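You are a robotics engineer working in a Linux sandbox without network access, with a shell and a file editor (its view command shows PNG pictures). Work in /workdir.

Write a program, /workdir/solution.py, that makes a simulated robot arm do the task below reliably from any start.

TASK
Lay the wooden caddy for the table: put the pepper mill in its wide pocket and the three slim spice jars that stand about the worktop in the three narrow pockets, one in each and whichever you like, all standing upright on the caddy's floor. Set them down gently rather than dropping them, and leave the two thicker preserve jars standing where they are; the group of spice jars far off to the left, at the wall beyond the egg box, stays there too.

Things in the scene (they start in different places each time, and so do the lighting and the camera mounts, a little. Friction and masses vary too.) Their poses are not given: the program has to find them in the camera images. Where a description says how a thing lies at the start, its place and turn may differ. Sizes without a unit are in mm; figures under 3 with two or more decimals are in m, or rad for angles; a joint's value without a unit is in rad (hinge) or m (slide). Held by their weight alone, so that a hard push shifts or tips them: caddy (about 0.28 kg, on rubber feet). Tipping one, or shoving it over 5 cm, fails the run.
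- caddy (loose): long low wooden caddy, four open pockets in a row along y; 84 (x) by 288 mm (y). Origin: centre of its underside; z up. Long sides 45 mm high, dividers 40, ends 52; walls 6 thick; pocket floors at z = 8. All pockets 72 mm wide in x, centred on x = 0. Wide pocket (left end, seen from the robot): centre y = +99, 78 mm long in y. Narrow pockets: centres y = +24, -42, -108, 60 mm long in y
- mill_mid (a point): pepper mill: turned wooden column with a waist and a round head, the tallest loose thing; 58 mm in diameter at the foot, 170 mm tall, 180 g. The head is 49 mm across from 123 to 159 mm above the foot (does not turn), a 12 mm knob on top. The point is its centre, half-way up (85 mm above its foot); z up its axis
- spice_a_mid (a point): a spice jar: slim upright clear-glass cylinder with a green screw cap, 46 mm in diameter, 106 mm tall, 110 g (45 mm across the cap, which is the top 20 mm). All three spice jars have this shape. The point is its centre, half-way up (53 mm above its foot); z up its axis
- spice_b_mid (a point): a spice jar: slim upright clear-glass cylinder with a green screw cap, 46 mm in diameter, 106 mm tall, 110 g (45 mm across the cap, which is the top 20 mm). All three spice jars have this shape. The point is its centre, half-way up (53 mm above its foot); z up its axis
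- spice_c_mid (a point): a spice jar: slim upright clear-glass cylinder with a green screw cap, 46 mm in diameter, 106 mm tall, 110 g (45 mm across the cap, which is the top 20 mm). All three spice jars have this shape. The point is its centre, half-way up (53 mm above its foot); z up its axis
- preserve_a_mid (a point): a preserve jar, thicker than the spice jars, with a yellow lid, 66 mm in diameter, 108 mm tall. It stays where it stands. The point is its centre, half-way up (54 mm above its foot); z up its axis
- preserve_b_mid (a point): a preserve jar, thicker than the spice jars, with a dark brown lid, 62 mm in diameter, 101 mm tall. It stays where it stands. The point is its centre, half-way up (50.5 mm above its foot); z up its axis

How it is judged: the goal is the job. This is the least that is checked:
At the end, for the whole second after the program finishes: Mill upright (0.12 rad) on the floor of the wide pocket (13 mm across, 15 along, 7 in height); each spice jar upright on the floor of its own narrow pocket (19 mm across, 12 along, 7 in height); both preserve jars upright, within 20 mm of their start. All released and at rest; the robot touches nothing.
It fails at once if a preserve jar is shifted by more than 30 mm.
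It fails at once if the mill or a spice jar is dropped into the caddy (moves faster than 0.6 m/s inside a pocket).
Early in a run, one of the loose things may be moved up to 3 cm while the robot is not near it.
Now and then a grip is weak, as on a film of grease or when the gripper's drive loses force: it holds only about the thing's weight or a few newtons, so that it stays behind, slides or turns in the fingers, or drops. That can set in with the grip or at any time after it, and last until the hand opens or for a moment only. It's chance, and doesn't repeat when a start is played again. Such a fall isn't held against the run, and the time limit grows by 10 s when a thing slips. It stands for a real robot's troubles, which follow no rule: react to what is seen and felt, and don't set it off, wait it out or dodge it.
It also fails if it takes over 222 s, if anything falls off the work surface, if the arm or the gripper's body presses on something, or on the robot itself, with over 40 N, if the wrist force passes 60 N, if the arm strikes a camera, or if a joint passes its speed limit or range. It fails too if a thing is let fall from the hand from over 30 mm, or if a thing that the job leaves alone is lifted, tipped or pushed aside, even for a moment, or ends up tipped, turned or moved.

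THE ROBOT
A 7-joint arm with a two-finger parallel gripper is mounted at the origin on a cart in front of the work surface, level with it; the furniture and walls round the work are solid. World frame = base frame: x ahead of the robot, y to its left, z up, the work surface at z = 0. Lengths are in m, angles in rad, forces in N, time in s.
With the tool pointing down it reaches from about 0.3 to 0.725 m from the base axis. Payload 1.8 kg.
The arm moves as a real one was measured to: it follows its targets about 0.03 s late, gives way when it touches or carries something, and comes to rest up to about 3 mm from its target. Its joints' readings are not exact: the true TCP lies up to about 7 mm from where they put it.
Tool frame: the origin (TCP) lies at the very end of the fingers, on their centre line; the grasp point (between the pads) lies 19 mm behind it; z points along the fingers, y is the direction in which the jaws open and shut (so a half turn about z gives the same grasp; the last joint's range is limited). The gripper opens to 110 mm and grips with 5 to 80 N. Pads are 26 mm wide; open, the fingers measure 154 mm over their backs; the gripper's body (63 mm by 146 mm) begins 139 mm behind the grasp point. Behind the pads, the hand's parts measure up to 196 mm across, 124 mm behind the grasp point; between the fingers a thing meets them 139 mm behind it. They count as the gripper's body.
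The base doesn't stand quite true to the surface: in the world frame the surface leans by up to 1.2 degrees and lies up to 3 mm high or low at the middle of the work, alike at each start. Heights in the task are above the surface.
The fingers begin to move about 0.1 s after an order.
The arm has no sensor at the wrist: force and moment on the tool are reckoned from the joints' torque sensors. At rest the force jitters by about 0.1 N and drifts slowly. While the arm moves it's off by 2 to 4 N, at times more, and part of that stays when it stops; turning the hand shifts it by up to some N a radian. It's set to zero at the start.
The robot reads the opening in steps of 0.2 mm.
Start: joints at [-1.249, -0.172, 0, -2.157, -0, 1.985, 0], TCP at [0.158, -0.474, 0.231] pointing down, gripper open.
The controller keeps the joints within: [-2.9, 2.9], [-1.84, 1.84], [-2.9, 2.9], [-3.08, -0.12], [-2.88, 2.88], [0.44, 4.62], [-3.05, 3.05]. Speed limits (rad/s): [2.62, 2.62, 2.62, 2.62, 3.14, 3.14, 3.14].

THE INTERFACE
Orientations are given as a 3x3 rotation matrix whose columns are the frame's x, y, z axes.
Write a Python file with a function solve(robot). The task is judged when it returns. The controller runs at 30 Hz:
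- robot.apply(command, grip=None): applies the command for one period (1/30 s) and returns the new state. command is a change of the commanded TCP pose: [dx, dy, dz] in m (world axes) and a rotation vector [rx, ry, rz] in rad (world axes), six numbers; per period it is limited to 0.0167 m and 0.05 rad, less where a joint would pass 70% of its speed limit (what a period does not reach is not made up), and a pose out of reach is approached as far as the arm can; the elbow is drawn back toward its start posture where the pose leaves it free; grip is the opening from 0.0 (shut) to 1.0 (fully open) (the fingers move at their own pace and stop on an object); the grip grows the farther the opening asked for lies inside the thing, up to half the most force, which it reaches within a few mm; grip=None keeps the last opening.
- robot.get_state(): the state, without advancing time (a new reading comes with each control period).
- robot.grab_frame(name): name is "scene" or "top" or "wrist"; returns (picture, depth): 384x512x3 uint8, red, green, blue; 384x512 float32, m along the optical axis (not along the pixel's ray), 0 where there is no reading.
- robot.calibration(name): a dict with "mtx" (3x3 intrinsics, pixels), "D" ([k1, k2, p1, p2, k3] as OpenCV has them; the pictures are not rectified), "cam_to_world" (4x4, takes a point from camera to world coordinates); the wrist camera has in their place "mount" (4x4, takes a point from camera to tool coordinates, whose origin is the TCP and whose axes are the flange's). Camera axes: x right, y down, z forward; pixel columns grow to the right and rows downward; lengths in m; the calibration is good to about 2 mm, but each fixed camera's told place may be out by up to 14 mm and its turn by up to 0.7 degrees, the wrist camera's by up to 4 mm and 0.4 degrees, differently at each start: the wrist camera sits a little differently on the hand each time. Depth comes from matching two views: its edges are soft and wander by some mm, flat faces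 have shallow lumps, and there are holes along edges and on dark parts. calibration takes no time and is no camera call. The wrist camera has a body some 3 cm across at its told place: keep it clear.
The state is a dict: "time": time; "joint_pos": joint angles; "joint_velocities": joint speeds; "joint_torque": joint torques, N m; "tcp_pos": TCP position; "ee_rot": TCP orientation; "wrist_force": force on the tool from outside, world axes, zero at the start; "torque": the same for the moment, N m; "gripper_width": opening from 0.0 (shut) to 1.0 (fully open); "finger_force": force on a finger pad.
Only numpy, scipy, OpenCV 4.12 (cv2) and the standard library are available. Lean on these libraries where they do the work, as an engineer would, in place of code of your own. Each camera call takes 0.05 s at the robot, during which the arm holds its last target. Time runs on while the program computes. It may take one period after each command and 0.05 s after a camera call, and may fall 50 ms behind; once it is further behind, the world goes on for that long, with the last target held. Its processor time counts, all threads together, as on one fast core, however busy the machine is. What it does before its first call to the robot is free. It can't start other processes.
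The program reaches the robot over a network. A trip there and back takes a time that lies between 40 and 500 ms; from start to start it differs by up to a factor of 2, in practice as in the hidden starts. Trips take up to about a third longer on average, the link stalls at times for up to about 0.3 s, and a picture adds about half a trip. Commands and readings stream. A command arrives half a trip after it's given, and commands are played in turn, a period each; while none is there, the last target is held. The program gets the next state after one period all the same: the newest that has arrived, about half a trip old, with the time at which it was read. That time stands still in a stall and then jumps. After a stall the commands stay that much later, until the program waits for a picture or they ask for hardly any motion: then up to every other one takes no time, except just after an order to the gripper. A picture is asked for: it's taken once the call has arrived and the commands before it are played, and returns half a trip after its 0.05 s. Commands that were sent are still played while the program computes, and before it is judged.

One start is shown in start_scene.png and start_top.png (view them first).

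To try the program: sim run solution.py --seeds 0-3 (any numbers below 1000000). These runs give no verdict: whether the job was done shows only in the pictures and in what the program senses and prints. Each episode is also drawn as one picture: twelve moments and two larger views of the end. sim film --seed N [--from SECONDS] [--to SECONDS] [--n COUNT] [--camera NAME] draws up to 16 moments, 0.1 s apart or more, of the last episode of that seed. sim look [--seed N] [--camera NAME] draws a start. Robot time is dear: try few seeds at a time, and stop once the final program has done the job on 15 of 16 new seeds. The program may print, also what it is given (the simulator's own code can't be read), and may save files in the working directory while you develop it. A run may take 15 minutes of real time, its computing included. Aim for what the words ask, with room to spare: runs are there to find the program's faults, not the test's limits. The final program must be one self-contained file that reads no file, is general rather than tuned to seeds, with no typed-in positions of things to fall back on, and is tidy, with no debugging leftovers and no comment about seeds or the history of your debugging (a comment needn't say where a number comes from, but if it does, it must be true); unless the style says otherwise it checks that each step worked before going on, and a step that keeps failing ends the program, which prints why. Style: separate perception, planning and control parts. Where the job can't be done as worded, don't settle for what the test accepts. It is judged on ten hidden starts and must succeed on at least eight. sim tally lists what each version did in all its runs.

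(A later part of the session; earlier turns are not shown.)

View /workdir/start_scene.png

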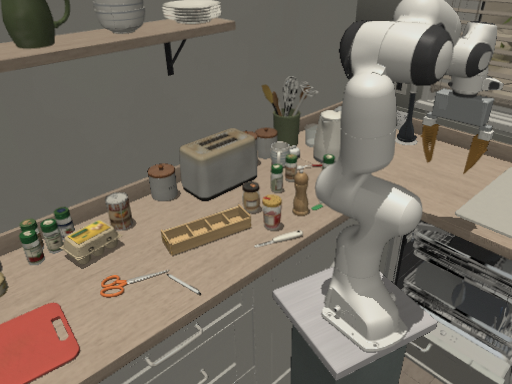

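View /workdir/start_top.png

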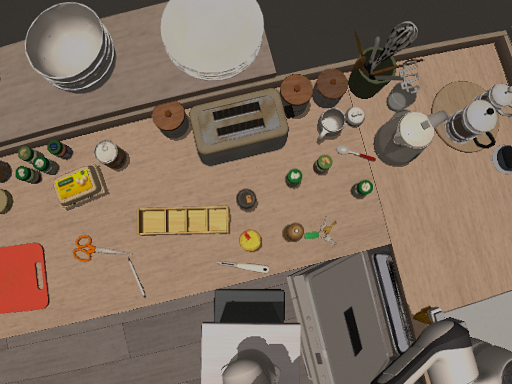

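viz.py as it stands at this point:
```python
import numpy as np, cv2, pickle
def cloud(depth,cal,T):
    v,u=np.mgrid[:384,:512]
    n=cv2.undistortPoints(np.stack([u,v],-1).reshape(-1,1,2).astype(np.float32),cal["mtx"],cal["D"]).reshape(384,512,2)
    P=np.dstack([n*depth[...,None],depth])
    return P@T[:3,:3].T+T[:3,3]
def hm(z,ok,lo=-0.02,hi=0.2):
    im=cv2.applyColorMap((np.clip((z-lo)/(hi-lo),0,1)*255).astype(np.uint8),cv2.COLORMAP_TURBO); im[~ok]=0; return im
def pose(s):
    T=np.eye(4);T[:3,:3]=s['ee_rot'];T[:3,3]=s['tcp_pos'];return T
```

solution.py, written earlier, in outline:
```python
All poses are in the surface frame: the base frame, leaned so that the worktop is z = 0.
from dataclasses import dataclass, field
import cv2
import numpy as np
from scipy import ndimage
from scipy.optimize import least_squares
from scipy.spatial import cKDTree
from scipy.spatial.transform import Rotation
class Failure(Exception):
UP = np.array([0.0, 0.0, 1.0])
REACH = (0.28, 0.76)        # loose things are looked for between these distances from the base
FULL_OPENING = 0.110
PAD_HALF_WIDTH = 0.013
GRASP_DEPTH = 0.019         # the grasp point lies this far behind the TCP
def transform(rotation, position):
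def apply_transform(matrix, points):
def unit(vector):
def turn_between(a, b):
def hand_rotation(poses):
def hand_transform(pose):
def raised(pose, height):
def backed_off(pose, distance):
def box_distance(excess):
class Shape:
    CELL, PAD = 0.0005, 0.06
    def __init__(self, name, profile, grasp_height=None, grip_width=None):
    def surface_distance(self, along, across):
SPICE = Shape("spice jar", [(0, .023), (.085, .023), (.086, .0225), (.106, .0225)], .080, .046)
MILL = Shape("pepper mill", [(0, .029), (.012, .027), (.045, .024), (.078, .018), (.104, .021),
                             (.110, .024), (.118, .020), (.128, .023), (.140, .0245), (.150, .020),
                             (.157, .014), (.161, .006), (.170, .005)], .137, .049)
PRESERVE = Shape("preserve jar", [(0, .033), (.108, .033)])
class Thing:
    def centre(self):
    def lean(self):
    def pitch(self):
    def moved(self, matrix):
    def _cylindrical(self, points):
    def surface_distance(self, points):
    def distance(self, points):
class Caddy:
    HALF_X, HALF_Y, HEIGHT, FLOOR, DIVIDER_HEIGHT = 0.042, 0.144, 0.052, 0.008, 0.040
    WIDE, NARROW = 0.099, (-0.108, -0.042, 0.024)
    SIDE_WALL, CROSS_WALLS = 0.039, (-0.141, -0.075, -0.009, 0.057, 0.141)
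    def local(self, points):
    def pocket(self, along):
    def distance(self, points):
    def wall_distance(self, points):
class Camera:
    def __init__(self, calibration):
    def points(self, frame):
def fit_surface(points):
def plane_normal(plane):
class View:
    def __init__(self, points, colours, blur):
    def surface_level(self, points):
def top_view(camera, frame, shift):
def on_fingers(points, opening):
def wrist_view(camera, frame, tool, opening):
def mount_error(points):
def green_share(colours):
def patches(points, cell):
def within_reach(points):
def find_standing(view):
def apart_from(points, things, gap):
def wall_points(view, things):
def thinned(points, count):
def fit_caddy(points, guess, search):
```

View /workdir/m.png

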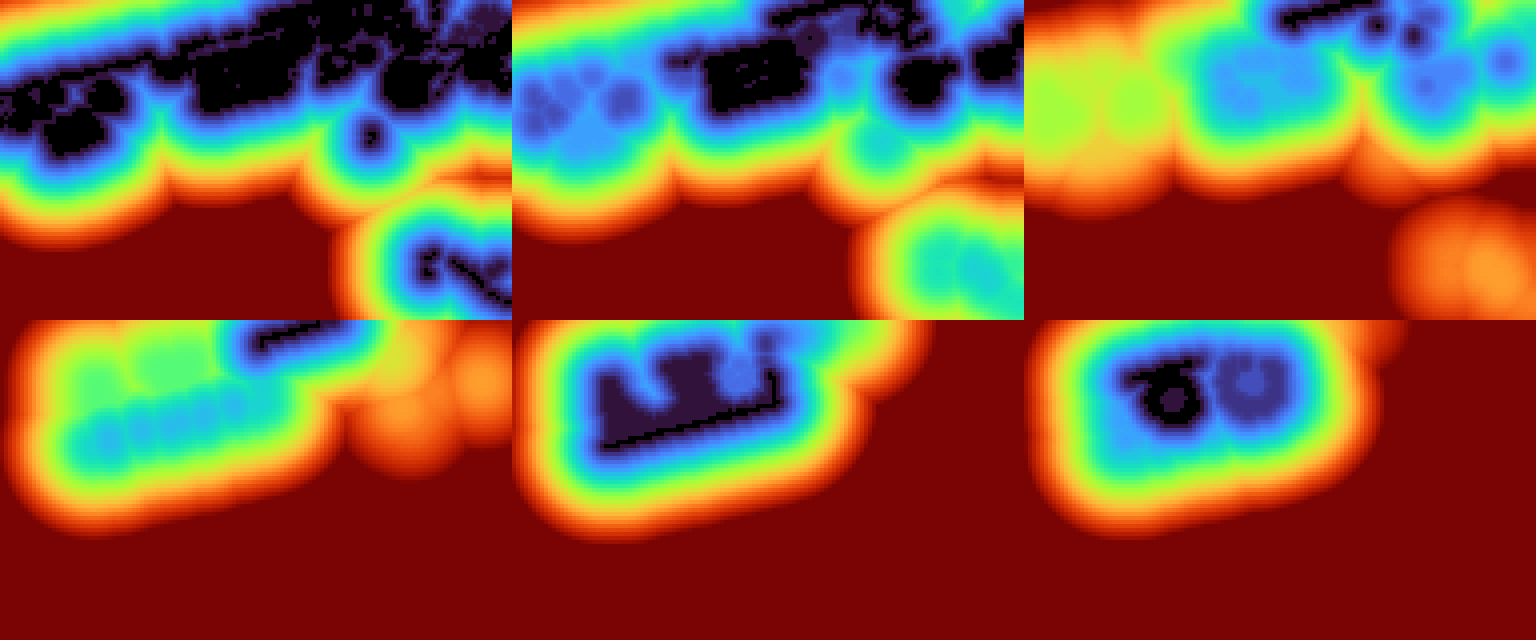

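```bash
cd /workdir; cat > t4.py <<'E'
from solution import *
import pickle,time
from viz import pose,hm
np.set_printoptions(precision=1,suppress=True,linewidth=200)
o=pickle.load(open('data/p1.pkl','rb'));wr=Camera(o['cal']['wrist'])
wr.pose[:3,3]-=mount_error(apply_transform(wr.pose,wr.points(o['frames'][2][2])[0]))
cad=Caddy(.47,.213,-.18);ims=[]
for tag,n,f,s in o['frames'][4:8]:
    v=wrist_view(wr,f,pose(s),s['gripper_width']*.11);r=[]
    for lo in (.015,.024,.03,.035,.038,None):
        P=v.points[(v.points[:,2]>(lo or .03))&(v.points[:,2]<.06)]
        if lo is None:
            x,y=cd.local(P);h=np.where(abs(y)>.131,.052,np.where(abs(x)>.03,.045,.04));P=P[P[:,2]>h-.007]
        cd,sh=fit_caddy(P,cad,.01);r.append(np.array([cd.x,cd.y,cd.yaw])*1e3)
    print(tag,*r)
    im=cv2.resize(f[0][...,::-1],None,fx=2,fy=2,interpolation=cv2.INTER_CUBIC);Ti=np.linalg.inv(pose(s)@wr.pose)
    def pr(x,y,z):
        p=cd.pocket(y)+x*np.array([np.cos(cd.yaw),np.sin(cd.yaw),0]);p[2]=z+v.surface_level(p)
        u=cv2.projectPoints(apply_transform(Ti,p)[None],np.zeros(3),np.zeros(3),o['cal']['wrist']['mtx'],o['cal']['wrist']['D'])[0].ravel();return tuple(np.round(u*2+.5).astype(int))
    for x in(-.039,.039):cv2.line(im,pr(x,-.141,.045),pr(x,.141,.045),(0,0,255))
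    for y in cd.CROSS_WALLS:z=.052 if abs(y)>.1 else .04;cv2.line(im,pr(-.039,y,z),pr(.039,y,z),(0,0,255))
    ims.append(im)
cv2.imwrite('m.png',np.vstack([np.hstack(ims[-4:-2]),np.hstack(ims[-2:])]))
E
OMP_NUM_THREADS=1 python3 t4.py
```

View /workdir/m.png

```text
sv2 [ 471.5  214.9 -180.4] [ 471.3  214.7 -180.4] [ 471.2  214.7 -180.4] [ 471.1  214.8 -181.2] [ 471.1  214.7 -180.9] [ 471.1  214.8 -181.3]
cad90 [ 469.2  216.  -180.9] [ 469.2  215.8 -182.4] [ 469.4  215.6 -180.9] [ 469.4  215.4 -182. ] [ 469.5  215.4 -181.8] [ 469.4  215.1 -182. ]
cad0 [ 471.9  213.3 -181.9] [ 471.6  213.2 -183.1] [ 471.4  213.2 -182.9] [ 471.2  213.3 -183.2] [ 471.1  213.2 -183. ] [ 471.2  213.5 -183.4]
cad-90 [ 470.   211.7 -182.3] [ 470.1  211.9 -179.9] [ 470.   211.9 -180.6] [ 470.   212.1 -180.4] [ 469.9  212.1 -180.4] [ 470.   212.1 -180.3]
```

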